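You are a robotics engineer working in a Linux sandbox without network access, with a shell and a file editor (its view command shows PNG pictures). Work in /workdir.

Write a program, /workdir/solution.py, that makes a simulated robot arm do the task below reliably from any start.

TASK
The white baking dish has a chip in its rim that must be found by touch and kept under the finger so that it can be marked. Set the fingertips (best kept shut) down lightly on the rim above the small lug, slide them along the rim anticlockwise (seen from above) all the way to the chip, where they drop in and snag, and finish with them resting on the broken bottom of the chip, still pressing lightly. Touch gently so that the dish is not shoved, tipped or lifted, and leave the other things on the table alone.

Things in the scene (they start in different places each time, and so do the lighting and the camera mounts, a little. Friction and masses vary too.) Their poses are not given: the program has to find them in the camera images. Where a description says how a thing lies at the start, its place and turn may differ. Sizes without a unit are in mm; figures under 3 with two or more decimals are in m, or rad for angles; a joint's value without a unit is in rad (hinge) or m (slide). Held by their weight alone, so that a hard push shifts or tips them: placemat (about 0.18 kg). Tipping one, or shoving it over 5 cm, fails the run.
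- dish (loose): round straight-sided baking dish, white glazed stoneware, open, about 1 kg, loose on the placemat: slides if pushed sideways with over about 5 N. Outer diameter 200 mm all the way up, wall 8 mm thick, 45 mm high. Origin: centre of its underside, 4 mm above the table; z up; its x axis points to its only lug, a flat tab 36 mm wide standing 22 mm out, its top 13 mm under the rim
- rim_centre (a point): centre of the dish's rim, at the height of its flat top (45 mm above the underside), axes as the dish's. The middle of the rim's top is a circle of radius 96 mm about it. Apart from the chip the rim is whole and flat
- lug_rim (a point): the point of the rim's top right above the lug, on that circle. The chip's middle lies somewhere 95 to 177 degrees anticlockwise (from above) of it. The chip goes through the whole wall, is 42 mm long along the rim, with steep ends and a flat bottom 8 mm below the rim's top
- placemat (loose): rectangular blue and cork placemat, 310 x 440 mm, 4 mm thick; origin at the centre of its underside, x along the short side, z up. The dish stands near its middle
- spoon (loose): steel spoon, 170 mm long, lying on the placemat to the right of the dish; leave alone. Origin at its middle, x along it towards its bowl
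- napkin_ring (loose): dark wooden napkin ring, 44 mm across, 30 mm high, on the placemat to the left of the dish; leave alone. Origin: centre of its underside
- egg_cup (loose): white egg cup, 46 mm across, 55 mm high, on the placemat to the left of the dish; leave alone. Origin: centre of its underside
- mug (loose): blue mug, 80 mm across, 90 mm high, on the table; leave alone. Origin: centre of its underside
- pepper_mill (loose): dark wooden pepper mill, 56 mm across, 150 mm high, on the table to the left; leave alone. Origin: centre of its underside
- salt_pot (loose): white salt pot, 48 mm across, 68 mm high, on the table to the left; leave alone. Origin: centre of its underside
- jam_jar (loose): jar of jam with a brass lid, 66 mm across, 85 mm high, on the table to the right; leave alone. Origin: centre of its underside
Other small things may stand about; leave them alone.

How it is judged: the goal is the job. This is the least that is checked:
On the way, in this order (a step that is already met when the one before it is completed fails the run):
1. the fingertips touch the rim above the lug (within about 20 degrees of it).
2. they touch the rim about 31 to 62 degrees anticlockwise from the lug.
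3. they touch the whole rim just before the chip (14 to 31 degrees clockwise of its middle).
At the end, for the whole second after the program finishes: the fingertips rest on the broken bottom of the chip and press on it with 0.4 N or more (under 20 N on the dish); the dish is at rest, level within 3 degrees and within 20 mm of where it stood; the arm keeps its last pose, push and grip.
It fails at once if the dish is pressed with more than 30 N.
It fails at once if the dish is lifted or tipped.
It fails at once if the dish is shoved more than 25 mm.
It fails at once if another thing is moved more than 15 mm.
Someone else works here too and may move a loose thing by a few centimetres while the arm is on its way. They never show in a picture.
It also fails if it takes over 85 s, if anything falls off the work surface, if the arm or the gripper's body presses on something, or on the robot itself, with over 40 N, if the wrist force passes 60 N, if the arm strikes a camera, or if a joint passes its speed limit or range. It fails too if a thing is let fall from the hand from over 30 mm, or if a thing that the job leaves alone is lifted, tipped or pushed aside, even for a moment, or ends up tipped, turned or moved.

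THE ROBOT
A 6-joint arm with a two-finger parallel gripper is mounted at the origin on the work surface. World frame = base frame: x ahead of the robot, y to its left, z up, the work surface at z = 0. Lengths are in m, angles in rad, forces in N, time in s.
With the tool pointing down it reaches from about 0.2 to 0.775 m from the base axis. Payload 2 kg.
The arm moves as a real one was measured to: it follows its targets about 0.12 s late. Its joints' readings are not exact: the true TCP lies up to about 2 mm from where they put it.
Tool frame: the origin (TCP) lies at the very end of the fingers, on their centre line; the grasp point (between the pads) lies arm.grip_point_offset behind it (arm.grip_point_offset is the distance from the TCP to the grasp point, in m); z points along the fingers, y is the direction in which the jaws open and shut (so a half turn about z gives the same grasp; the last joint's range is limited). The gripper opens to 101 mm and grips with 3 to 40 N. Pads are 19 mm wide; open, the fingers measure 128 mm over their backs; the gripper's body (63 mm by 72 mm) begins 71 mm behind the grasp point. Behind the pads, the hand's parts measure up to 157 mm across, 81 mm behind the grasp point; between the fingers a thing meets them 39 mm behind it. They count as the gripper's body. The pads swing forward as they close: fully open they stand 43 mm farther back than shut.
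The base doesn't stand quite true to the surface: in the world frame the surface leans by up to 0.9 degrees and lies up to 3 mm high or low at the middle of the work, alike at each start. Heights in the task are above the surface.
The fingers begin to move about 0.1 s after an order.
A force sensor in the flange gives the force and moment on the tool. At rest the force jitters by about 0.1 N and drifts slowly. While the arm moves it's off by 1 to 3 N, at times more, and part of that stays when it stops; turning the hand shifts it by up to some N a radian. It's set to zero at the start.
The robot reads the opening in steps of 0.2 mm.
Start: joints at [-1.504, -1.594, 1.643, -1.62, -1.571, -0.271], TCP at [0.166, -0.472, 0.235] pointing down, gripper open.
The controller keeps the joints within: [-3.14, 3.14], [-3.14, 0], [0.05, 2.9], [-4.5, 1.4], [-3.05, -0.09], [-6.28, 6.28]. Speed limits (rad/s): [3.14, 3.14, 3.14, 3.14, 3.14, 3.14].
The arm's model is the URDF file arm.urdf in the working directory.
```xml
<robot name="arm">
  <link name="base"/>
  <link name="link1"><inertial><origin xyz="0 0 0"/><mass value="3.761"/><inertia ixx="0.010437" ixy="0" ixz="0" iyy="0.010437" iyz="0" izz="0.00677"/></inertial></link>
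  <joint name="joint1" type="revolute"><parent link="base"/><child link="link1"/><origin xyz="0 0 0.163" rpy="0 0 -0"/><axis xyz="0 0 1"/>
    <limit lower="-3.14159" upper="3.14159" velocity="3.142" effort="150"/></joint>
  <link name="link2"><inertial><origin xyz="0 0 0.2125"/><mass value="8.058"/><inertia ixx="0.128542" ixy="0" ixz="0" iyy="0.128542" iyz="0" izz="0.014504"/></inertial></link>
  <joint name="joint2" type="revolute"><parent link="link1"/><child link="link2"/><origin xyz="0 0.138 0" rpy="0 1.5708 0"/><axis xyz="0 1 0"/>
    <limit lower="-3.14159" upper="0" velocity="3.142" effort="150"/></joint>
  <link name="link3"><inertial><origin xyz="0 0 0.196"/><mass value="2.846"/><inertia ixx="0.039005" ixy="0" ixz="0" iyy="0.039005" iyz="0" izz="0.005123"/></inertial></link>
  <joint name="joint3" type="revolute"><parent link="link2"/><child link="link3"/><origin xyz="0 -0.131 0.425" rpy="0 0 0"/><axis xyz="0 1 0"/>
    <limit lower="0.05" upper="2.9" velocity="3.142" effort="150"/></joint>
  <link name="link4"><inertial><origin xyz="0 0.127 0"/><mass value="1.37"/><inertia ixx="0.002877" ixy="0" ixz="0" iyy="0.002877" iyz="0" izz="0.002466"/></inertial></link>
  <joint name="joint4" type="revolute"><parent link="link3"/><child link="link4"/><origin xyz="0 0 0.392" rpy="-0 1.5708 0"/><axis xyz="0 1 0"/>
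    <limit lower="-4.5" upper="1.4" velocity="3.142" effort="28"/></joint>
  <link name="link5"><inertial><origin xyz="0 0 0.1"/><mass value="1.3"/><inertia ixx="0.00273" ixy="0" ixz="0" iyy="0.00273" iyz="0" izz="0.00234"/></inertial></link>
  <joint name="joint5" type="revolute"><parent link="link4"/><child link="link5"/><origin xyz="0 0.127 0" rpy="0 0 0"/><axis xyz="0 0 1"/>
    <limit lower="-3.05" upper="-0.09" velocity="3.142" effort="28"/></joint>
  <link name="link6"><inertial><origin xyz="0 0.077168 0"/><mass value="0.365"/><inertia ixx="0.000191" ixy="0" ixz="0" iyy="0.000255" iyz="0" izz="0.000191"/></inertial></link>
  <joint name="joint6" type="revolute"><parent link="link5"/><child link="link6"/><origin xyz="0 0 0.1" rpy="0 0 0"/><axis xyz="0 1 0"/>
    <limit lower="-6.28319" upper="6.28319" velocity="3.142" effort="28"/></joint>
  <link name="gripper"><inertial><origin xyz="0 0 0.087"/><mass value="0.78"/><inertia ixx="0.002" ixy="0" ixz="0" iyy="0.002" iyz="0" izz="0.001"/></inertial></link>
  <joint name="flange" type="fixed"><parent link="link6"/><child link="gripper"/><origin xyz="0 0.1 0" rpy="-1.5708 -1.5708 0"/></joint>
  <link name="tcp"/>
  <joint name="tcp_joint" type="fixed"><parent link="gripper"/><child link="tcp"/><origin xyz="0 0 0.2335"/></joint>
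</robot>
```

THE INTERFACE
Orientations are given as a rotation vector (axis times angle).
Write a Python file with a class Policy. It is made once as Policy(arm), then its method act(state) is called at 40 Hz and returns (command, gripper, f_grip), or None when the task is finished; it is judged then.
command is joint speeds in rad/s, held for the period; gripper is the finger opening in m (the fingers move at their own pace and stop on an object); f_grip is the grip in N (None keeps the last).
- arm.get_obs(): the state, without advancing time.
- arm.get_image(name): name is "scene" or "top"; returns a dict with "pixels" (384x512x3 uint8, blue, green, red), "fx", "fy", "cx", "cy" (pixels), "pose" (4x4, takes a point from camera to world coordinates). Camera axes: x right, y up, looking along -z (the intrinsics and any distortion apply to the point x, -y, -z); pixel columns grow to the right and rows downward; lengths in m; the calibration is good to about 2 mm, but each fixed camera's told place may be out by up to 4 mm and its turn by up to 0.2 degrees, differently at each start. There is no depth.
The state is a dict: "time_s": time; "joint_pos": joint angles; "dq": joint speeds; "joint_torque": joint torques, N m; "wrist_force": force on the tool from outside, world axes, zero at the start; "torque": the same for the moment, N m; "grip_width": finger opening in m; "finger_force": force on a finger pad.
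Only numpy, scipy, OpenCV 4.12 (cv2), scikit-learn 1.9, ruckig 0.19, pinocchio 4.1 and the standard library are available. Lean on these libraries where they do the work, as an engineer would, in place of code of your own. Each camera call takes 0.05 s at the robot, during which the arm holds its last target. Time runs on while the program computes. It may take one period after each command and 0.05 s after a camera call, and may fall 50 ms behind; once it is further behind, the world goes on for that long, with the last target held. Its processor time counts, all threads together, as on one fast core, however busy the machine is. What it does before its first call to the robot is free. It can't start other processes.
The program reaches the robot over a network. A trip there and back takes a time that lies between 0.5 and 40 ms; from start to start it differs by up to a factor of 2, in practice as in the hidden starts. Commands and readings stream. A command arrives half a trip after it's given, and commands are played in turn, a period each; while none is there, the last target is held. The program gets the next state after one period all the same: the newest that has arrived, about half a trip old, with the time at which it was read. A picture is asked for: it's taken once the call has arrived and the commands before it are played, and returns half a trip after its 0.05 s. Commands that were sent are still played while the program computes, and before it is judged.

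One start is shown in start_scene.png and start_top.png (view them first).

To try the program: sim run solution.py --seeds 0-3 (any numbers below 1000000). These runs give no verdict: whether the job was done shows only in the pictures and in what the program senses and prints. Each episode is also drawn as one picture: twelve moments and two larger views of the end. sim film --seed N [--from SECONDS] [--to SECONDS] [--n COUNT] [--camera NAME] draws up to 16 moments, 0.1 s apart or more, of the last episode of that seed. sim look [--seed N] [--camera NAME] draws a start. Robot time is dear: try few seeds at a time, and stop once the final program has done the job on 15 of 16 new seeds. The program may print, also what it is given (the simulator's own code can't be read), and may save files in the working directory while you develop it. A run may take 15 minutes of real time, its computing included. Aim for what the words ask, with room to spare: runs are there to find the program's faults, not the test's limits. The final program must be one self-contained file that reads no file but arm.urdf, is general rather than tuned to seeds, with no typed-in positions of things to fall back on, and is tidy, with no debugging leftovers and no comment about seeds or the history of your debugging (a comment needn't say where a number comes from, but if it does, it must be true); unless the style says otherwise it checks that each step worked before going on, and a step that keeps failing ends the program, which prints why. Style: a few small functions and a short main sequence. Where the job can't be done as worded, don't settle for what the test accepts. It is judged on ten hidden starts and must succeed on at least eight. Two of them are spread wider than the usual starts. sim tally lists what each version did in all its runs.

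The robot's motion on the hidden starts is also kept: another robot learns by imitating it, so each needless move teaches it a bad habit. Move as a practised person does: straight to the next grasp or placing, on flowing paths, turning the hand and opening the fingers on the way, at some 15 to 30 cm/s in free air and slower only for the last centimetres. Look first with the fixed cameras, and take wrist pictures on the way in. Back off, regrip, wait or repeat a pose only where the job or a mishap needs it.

View /workdir/start_scene.png

View /workdir/start_top.png

```bash
cd /workdir; ls -la; cat arm.urdf | head -5; sim --help; sim run --help; sim look --help; sim film --help; nproc
```

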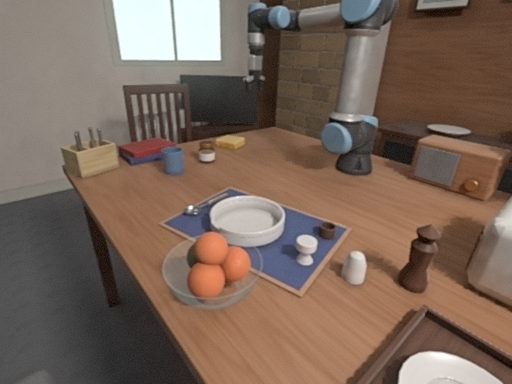

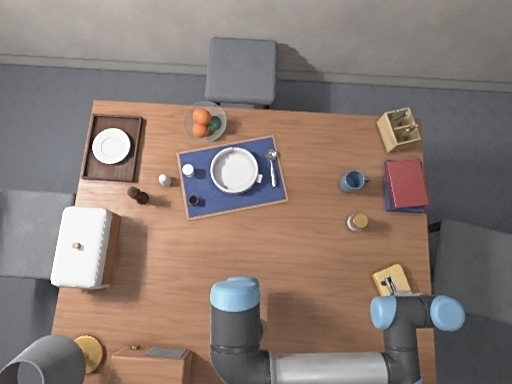

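```text
total 532
drwxr-xr-x  3 agent agent   4096 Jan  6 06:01 .
drwxr-xr-x 23 root  root    4096 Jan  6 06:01 ..
-rw-r--r--  1 agent agent   2854 Jan  1  1970 arm.urdf
drwxr-xr-x  2 agent agent   4096 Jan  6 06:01 pics
-rw-r--r--  1 agent agent 272531 Jan  1  1970 start_scene.png
-rw-r--r--  1 agent agent 251195 Jan  1  1970 start_top.png
<robot name="arm">
  <link name="base"/>
  <link name="link1"><inertial><origin xyz="0 0 0"/><mass value="3.761"/><inertia ixx="0.010437" ixy="0" ixz="0" iyy="0.010437" iyz="0" izz="0.00677"/></inertial></link>
  <joint name="joint1" type="revolute"><parent link="base"/><child link="link1"/><origin xyz="0 0 0.163" rpy="0 0 -0"/><axis xyz="0 0 1"/>
    <limit lower="-3.14159" upper="3.14159" velocity="3.142" effort="150"/></joint>
usage: sim [-h] {run,look,film,tally} ...

positional arguments:
  {run,look,film,tally}

options:
  -h, --help            show this help message and exit
usage: sim run [-h] [--seeds SEEDS] [--film] program

positional arguments:
  program

options:
  -h, --help     show this help message and exit
  --seeds SEEDS
  --film
usage: sim look [-h] [--seed SEED] [--camera CAMERA]

options:
  -h, --help       show this help message and exit
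  --seed SEED
  --camera CAMERA
usage: sim film [-h] [--seed SEED] [--from START] [--to STOP] [--n N]
                [--camera CAMERA]

options:
  -h, --help       show this help message and exit
  --seed SEED
  --from START
  --to STOP
  --n N
  --camera CAMERA
4
```

```bash
cd /workdir; for s in 0 1 2 3; do sim look --seed $s; done; ls -la pics; python3 -c "
import cv2
for n,b in (('top',(160,110,310,230)),('scene',(160,170,360,320))):
    im=cv2.imread(f'start_{n}.png');print(im.shape)
    cv2.imwrite(f'/tmp/z_{n}.png',cv2.resize(im[b[1]:b[3],b[0]:b[2]],None,fx=6,fy=6,interpolation=cv2.INTER_CUBIC))
"
```

View /tmp/z_top.png

View /tmp/z_scene.png

```text
picture: /workdir/pics/look_1.png
picture: /workdir/pics/look_2.png
picture: /workdir/pics/look_3.png
picture: /workdir/pics/look_4.png
total 1076
drwxr-xr-x 2 agent agent   4096 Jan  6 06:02 .
drwxr-xr-x 3 agent agent   4096 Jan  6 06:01 ..
-rw-r--r-- 1 agent agent 268562 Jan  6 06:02 look_1.png
-rw-r--r-- 1 agent agent 268386 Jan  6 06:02 look_2.png
-rw-r--r-- 1 agent agent 277770 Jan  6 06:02 look_3.png
-rw-r--r-- 1 agent agent 271252 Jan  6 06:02 look_4.png
(384, 512, 3)
(384, 512, 3)
```

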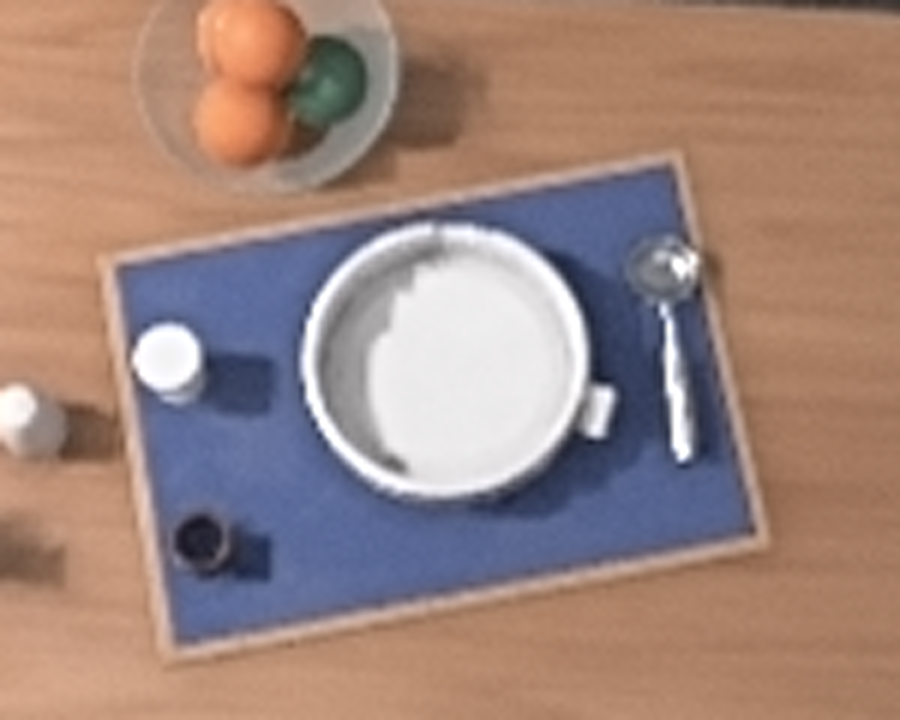

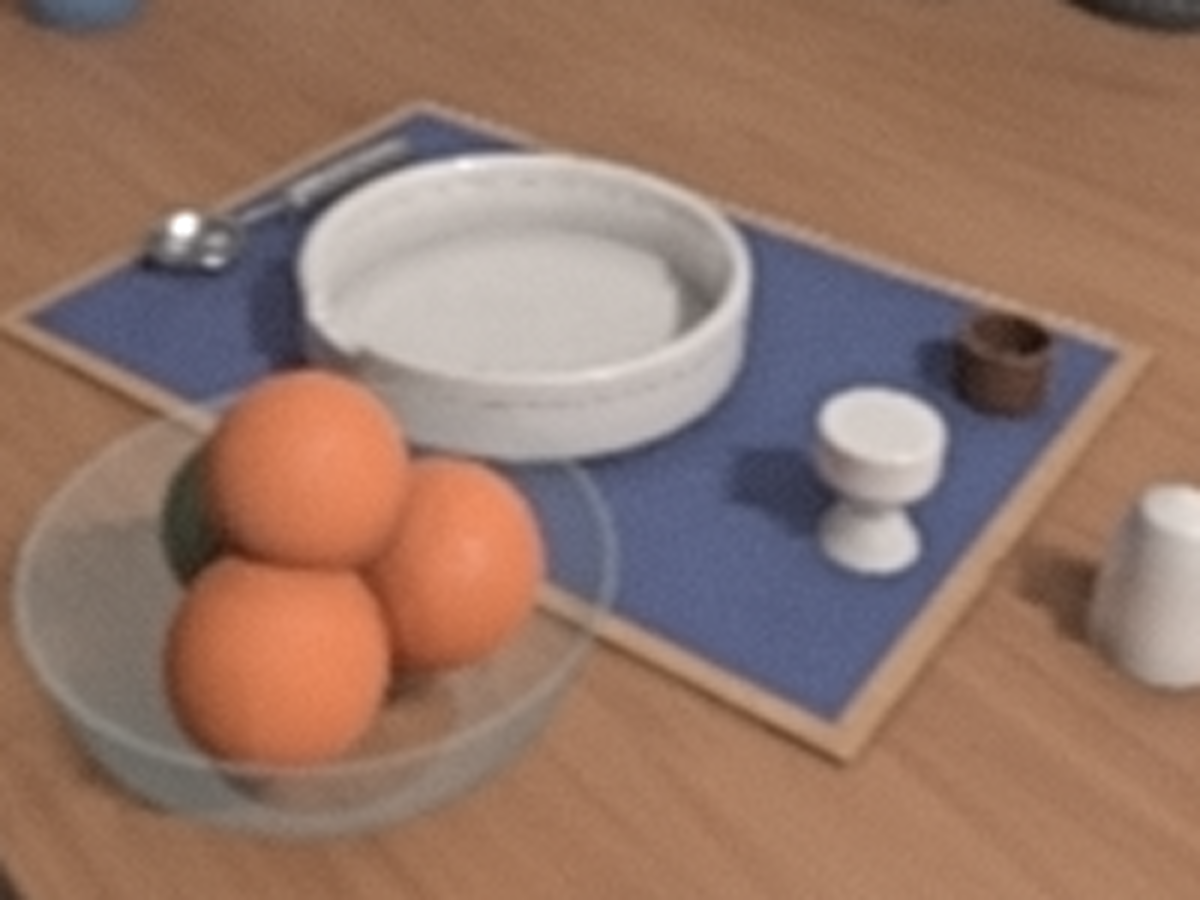

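```bash
cd /workdir; mkdir -p data; cat > grab.py <<'E'
import pickle, glob, numpy as np
class Policy:
    def __init__(s, arm):
        s.arm=arm
    def act(s, st):
        d={n:s.arm.get_image(n) for n in ('top','scene')}
        d['top2']=s.arm.get_image('top'); d['st']=st
        k=len(glob.glob('data/g*.pkl'))
        pickle.dump(d,open(f'data/g{k:02d}.pkl','wb'))
        print(k, st if k==0 else '', s.arm.grip_point_offset, [a for a in dir(s.arm) if a[0]!='_'])
        if k<2:
            for n in ('top','scene'): print({a:b for a,b in d[n].items() if a!='pixels'})
        return None
E
for s in 0 1 2 3 4 5 6 7 8 9 10 11; do sim run grab.py --seeds $s; done; ls data
```

```text
seed 0: ran (1.5 s)
  peaks (forces smoothed over 0.04 s; joint_speed as a share of its limit): {'wrist_N': 0.03, 'joint_speed': 0.0}
  printed:
    0 {'time_s': 0.0, 'joint_pos': array([-1.504296, -1.5939  ,  1.6434  , -1.6203  , -1.5708  , -0.271308]), 'dq': array([ 6.13354110e-04, -4.47731444e-04, -1.57752226e-03, -7.10264486e-04,
           -1.14703888e-03,  1.68966720e-05]), 'joint_torque': array([ 3.53352930e-01, -2.15286239e+01, -2.24916250e+01, -2.42159870e+00,
            1.74274087e-02,  1.28760033e-02]), 'wrist_force': array([0., 0., 0.]), 'torque': array([-2.99880770e-05, -4.21941824e-04,  2.55236997e-04]), 'finger_force': 0.0, 'grip_width': 0.1008} 0.015 ['MotionError', 'get_image', 'get_obs', 'grip_point_offset']
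    {'fx': 343.20989043994456, 'fy': 343.20989043994456, 'cx': 251.68461362181492, 'cy': 190.12270144329992, 'pose': array([[-0.02004653,  0.97782082, -0.20848161,  0.25549921],
           [-0.99979794, -0.0192953 ,  0.00563663, -0.02021916],
           [ 0.0014889 ,  0.20855248,  0.97801004,  1.4126632 ],
           [ 0.        ,  0.        ,  0.        ,  1.        ]])}
    {'fx': 290.71467529654893, 'fy': 290.71467529654893, 'cx': 253.09592897033036, 'cy': 186.4618455082148, 'pose': array([[-0.75228034, -0.28425806,  0.59436659,  1.08108388],
           [ 0.65867484, -0.34487863,  0.66873477,  0.60458167],
           [ 0.01489108,  0.89457034,  0.44667905,  0.46035396],
           [ 0.        ,  0.        ,  0.        ,  1.        ]])}
1 run
seed 1: ran (1.51 s)
  peaks (forces smoothed over 0.04 s; joint_speed as a share of its limit): {'wrist_N': 0.03, 'joint_speed': 0.0}
  printed:
    1  0.015 ['MotionError', 'get_image', 'get_obs', 'grip_point_offset']
    {'fx': 343.20989043994456, 'fy': 343.20989043994456, 'cx': 251.68461362181492, 'cy': 190.12270144329992, 'pose': array([[-0.03584051,  0.97608127, -0.21443135,  0.24076471],
           [-0.99934648, -0.03601416,  0.00309816, -0.0103248 ],
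           [-0.00469851,  0.21440225,  0.97673415,  1.43547242],
           [ 0.        ,  0.        ,  0.        ,  1.        ]])}
    {'fx': 290.71467529654893, 'fy': 290.71467529654893, 'cx': 253.09592897033036, 'cy': 186.4618455082148, 'pose': array([[-0.7330344 , -0.28111189,  0.61938411,  1.08253443],
           [ 0.68004737, -0.32163586,  0.65885199,  0.58246064],
           [ 0.01400501,  0.90417171,  0.42693955,  0.42394717],
           [ 0.        ,  0.        ,  0.        ,  1.        ]])}
1 run
seed 2: ran (1.52 s)
  peaks (forces smoothed over 0.04 s; joint_speed as a share of its limit): {'wrist_N': 0.03, 'joint_speed': 0.0}
  printed:
    2  0.015 ['MotionError', 'get_image', 'get_obs', 'grip_point_offset']
1 run
seed 3: ran (1.51 s)
  peaks (forces smoothed over 0.04 s; joint_speed as a share of its limit): {'wrist_N': 0.03, 'joint_speed': 0.0}
  printed:
    3  0.015 ['MotionError', 'get_image', 'get_obs', 'grip_point_offset']
1 run
seed 4: ran (1.52 s)
  peaks (forces smoothed over 0.04 s; joint_speed as a share of its limit): {'wrist_N': 0.03, 'joint_speed': 0.0}
  printed:
    4  0.015 ['MotionError', 'get_image', 'get_obs', 'grip_point_offset']
1 run
seed 5: ran (1.52 s)
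  peaks (forces smoothed over 0.04 s; joint_speed as a share of its limit): {'wrist_N': 0.03, 'joint_speed': 0.0}
  printed:
    5  0.015 ['MotionError', 'get_image', 'get_obs', 'grip_point_offset']
1 run
seed 6: ran (1.49 s)
  peaks (forces smoothed over 0.04 s; joint_speed as a share of its limit): {'wrist_N': 0.03, 'joint_speed': 0.0}
  printed:
    6  0.015 ['MotionError', 'get_image', 'get_obs', 'grip_point_offset']
1 run
seed 7: ran (1.52 s)
  peaks (forces smoothed over 0.04 s; joint_speed as a share of its limit): {'wrist_N': 0.03, 'joint_speed': 0.0}
  printed:
    7  0.015 ['MotionError', 'get_image', 'get_obs', 'grip_point_offset']
1 run
seed 8: ran (1.52 s)
  peaks (forces smoothed over 0.04 s; joint_speed as a share of its limit): {'wrist_N': 0.03, 'joint_speed': 0.0}
  printed:
    8  0.015 ['MotionError', 'get_image', 'get_obs', 'grip_point_offset']
1 run
seed 9: ran (1.5 s)
  peaks (forces smoothed over 0.04 s; joint_speed as a share of its limit): {'wrist_N': 0.03, 'joint_speed': 0.0}
  printed:
    9  0.015 ['MotionError', 'get_image', 'get_obs', 'grip_point_offset']
1 run
seed 10: ran (1.53 s)
  peaks (forces smoothed over 0.04 s; joint_speed as a share of its limit): {'wrist_N': 0.03, 'joint_speed': 0.0}
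  printed:
    10  0.015 ['MotionError', 'get_image', 'get_obs', 'grip_point_offset']
1 run
seed 11: ran (1.52 s)
  peaks (forces smoothed over 0.04 s; joint_speed as a share of its limit): {'wrist_N': 0.03, 'joint_speed': 0.0}
  printed:
    11  0.015 ['MotionError', 'get_image', 'get_obs', 'grip_point_offset']
1 run
g00.pkl
g01.pkl
g02.pkl
g03.pkl
g04.pkl
g05.pkl
g06.pkl
g07.pkl
g08.pkl
g09.pkl
g10.pkl
g11.pkl
```

```bash
cd /workdir; python3 -c "
import cv2,pickle,numpy as np
D=[pickle.load(open(f'data/g{k:02d}.pkl','rb')) for k in range(12)]
for n,b in (('top',(140,90,340,250)),('scene',(130,150,400,330))):
    T=[cv2.resize(d[n]['pixels'][b[1]:b[3],b[0]:b[2]],(500,380),interpolation=cv2.INTER_CUBIC) for d in D]
    cv2.imwrite(f'/tmp/m_{n}.png',np.vstack([np.hstack(T[i*4:i*4+4]) for i in range(3)]))
"
```

View /tmp/m_top.png

View /tmp/m_scene.png

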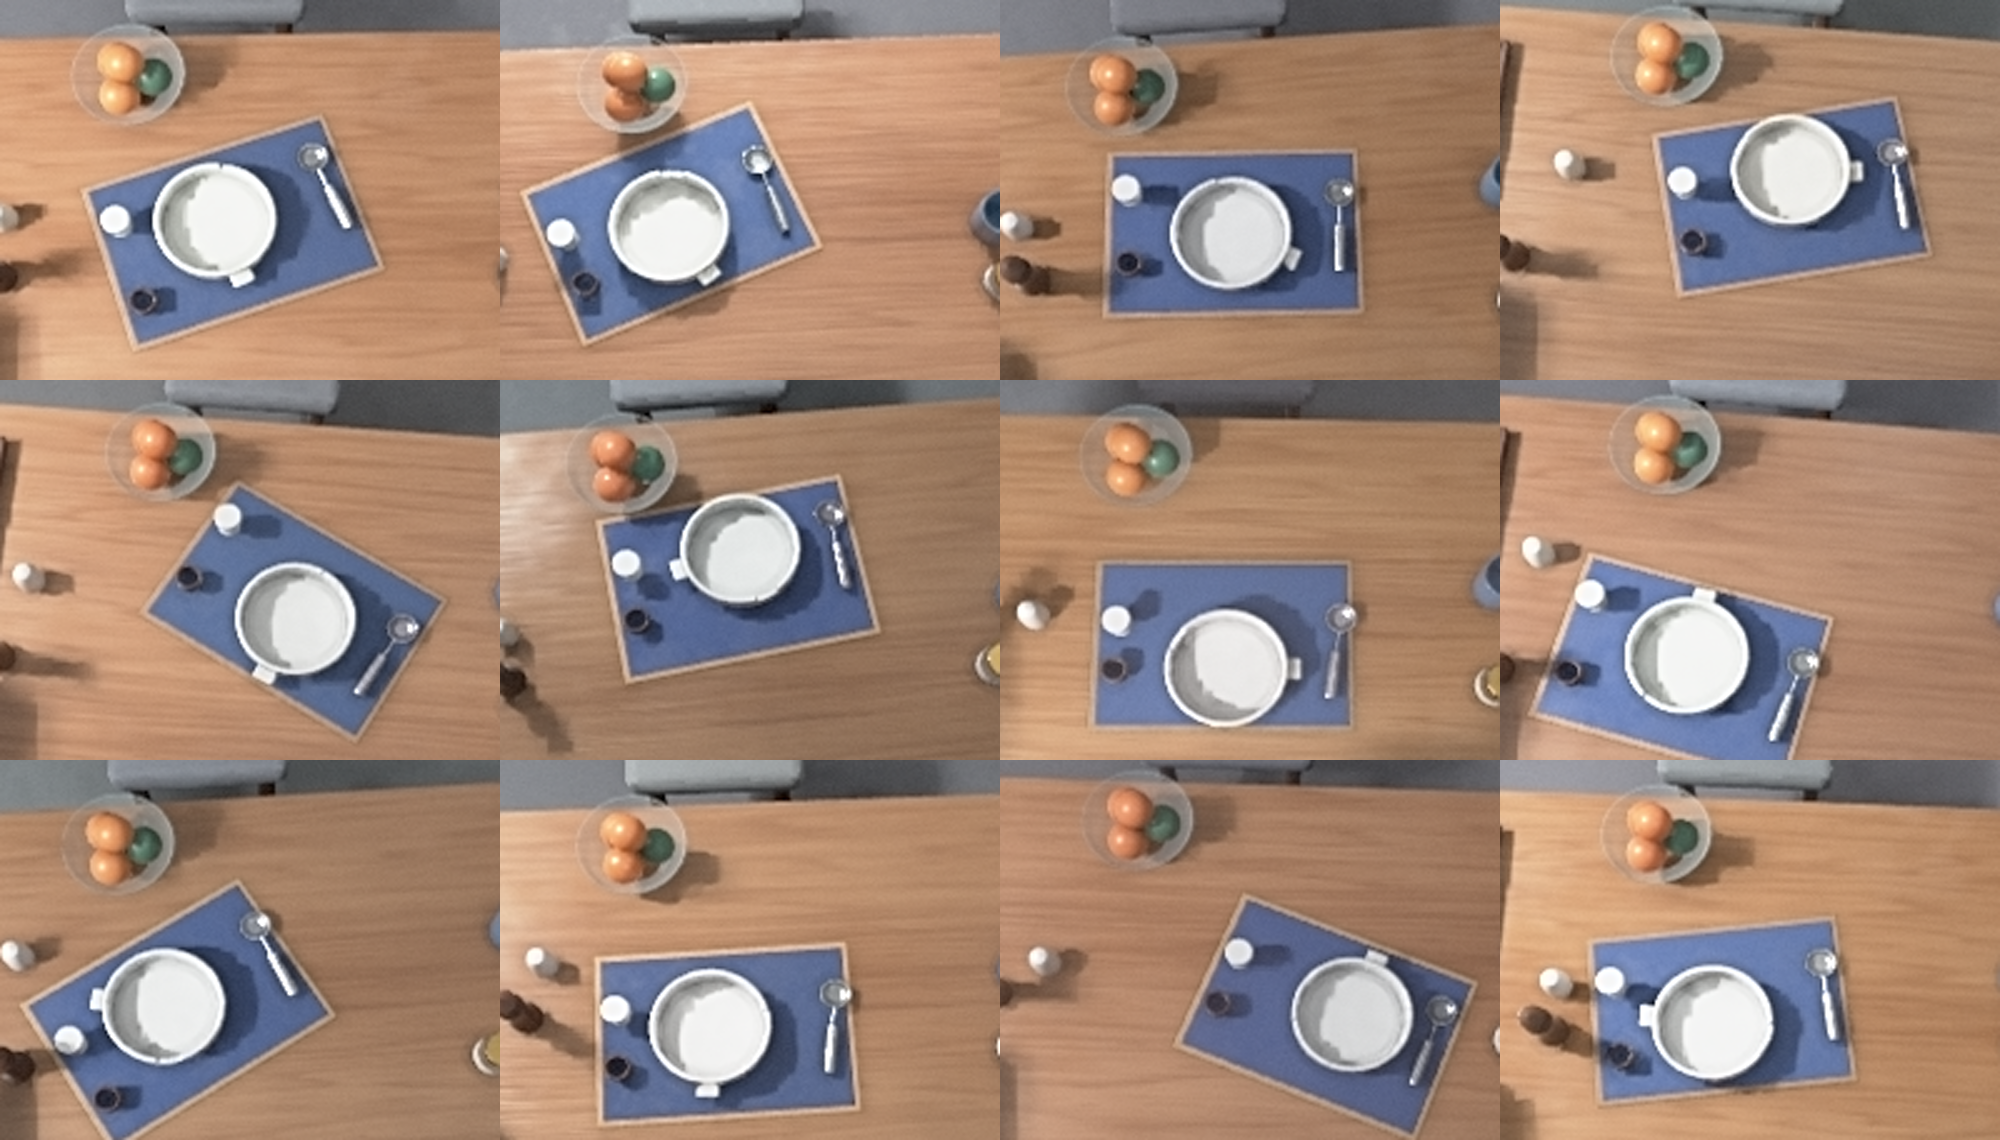

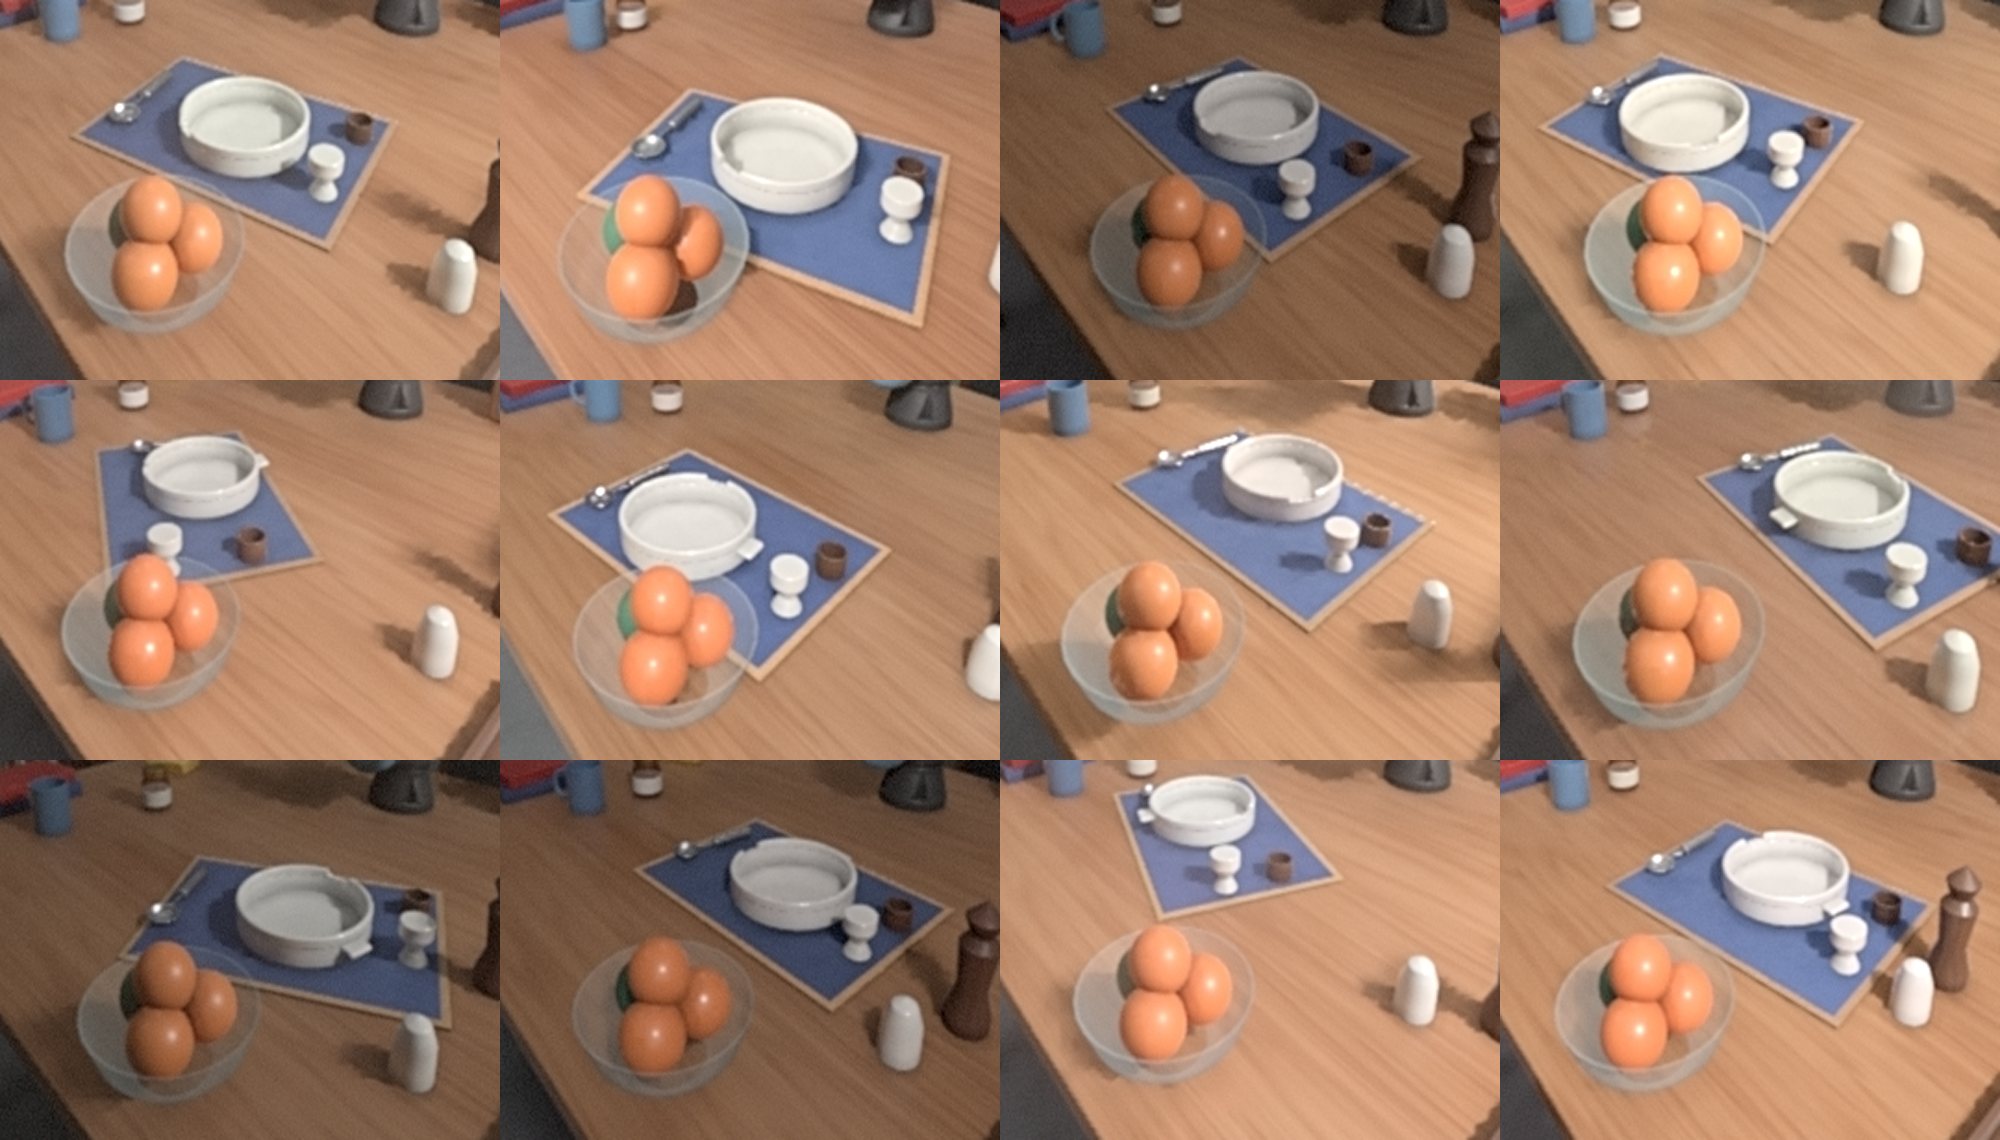

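```bash
cd /workdir; cat > vis.py <<'E'
import cv2, numpy as np
from scipy.optimize import least_squares
R_OUT, R_RIM, DISH_H, RIM_Z = 0.100, 0.096, 0.045, 0.049

def project(img, pts):
    p = (pts - img["pose"][:3, 3]) @ img["pose"][:3, :3]
    return np.stack([img["cx"] - img["fx"]*p[...,0]/p[...,2], img["cy"] + img["fy"]*p[...,1]/p[...,2]], -1)
def sample(a, uv):
    uv = uv.astype(np.float32)
    return cv2.remap(a, uv[...,0], uv[...,1], cv2.INTER_LINEAR, borderMode=cv2.BORDER_REPLICATE)
def ring(c, r, ang, dz=0.):
    r, ang = np.broadcast_arrays(r, ang)
    return c + np.stack([r*np.cos(ang), r*np.sin(ang), np.zeros_like(ang)+dz], -1)
def find_dish(img):
    step=0.004
    x,y=np.meshgrid(np.arange(0.1,0.95,step),np.arange(-0.6,0.6,step),indexing='ij')
    P=np.stack([x,y,np.full_like(x,RIM_Z)],-1)
    f=sample(img['pixels'],project(img,P)).astype(np.float32)
    b,g,r=cv2.split(f)
    blue=((b>1.25*r)&(b>1.1*g)).astype(np.float32)
    white=((f.min(2)>0.8*f.max(2))&(f.min(2)>90)).astype(np.float32)
    k=np.arange(-34,35)*step; d=np.hypot(*np.meshgrid(k,k))
    disc=(d<0.098).astype(np.float32); an=((d>0.104)&(d<0.13)).astype(np.float32)
    s=cv2.filter2D(white,-1,disc/disc.sum())*cv2.filter2D(blue,-1,an/an.sum())
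    i=np.unravel_index(s.argmax(),s.shape)
    return P[i],s[i]
def outline(img,c):
    ang=np.linspace(0,2*np.pi,120,endpoint=False)
    n=np.stack([np.cos(ang),np.sin(ang)],-1)
    facing=n@(img['pose'][:2,3]-c[:2])-R_OUT
    return ang,np.where(facing>0,-DISH_H,0.),facing
def fit(img,c,mode,free=2,show=None):
    f=img['pixels'].astype(np.float32)
    w={'min':f.min(2),'sat':255*f.min(2)/(f.max(2)+1),'gray':f.mean(2)}[mode]
    c=c.copy()
    for reach in (4,2.5,2.5):
        ang,dz,facing=outline(img,c)
        uv=project(img,ring(c,R_OUT,ang,dz))
        t=project(img,ring(c,R_OUT,ang+0.01,dz))-uv
        n=np.stack([-t[:,1],t[:,0]],-1); n/=np.linalg.norm(n,axis=1)[:,None]
        s=np.arange(-reach,reach+.01,.25)
        prof=sample(w,uv[:,None]+s[None,:,None]*n[:,None])
        g=prof[:,:-4]-prof[:,4:]; sm=s[2:-2]
        k=g.argmax(1); gm=g.max(1)
        ww=np.clip(g-0.6*gm[:,None],0,None)+1e-9
        off=(ww*sm).sum(1)/ww.sum(1)
        ok=(gm>12)&(k>0)&(k<len(sm)-1)
        e=uv+off[:,None]*n
        def res(p):
            return (((project(img,ring(np.r_[p[:2],c[2]],R_OUT,ang,dz))-e)*n).sum(1)+(p[2]*1000 if free>2 else 0))[ok]
        r=least_squares(res,np.r_[c[:2],0][:free],loss='cauchy',f_scale=0.3,x_scale=0.001)
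        c[:2]=r.x[:2]
    return c,r,ang[ok],e[ok]
if __name__=='__main__':
    import pickle
    np.set_printoptions(precision=1,suppress=True,linewidth=200)
    import matplotlib; matplotlib.use('Agg'); import matplotlib.pyplot as plt
    fig,ax=plt.subplots(3,2,figsize=(16,12))
    for k in range(12):
        d=pickle.load(open(f'data/g{k:02d}.pkl','rb'))
        c,s=find_dish(d['top']); print(k,c*1000,round(s,2),end=' ')
        for i,m in enumerate(('min','sat','gray')):
            c1,r,a,e=fit(d['top'],c,m,3); ax[i,0].plot(a,r.fun,'.')
            c2=fit(d['scene'],c1,m)[0]
            c2,r2,a,e=fit(d['scene'],c2,m,3); ax[i,1].plot(a,r2.fun,'.')
            print('|',m,(c1-c)[:2]*1000,round(r.x[2]*1000,2),(c2-c1)[:2]*1000,round(r2.x[2]*1000,2),end=' ')
        print()
    plt.savefig('/tmp/p.png')
E
python3 vis.py
```

```text
Traceback (most recent call last):
  File "/workdir/vis.py", line 57, in <module>
    import matplotlib; matplotlib.use('Agg'); import matplotlib.pyplot as plt
    ^^^^^^^^^^^^^^^^^
ModuleNotFoundError: No module named 'matplotlib'
```

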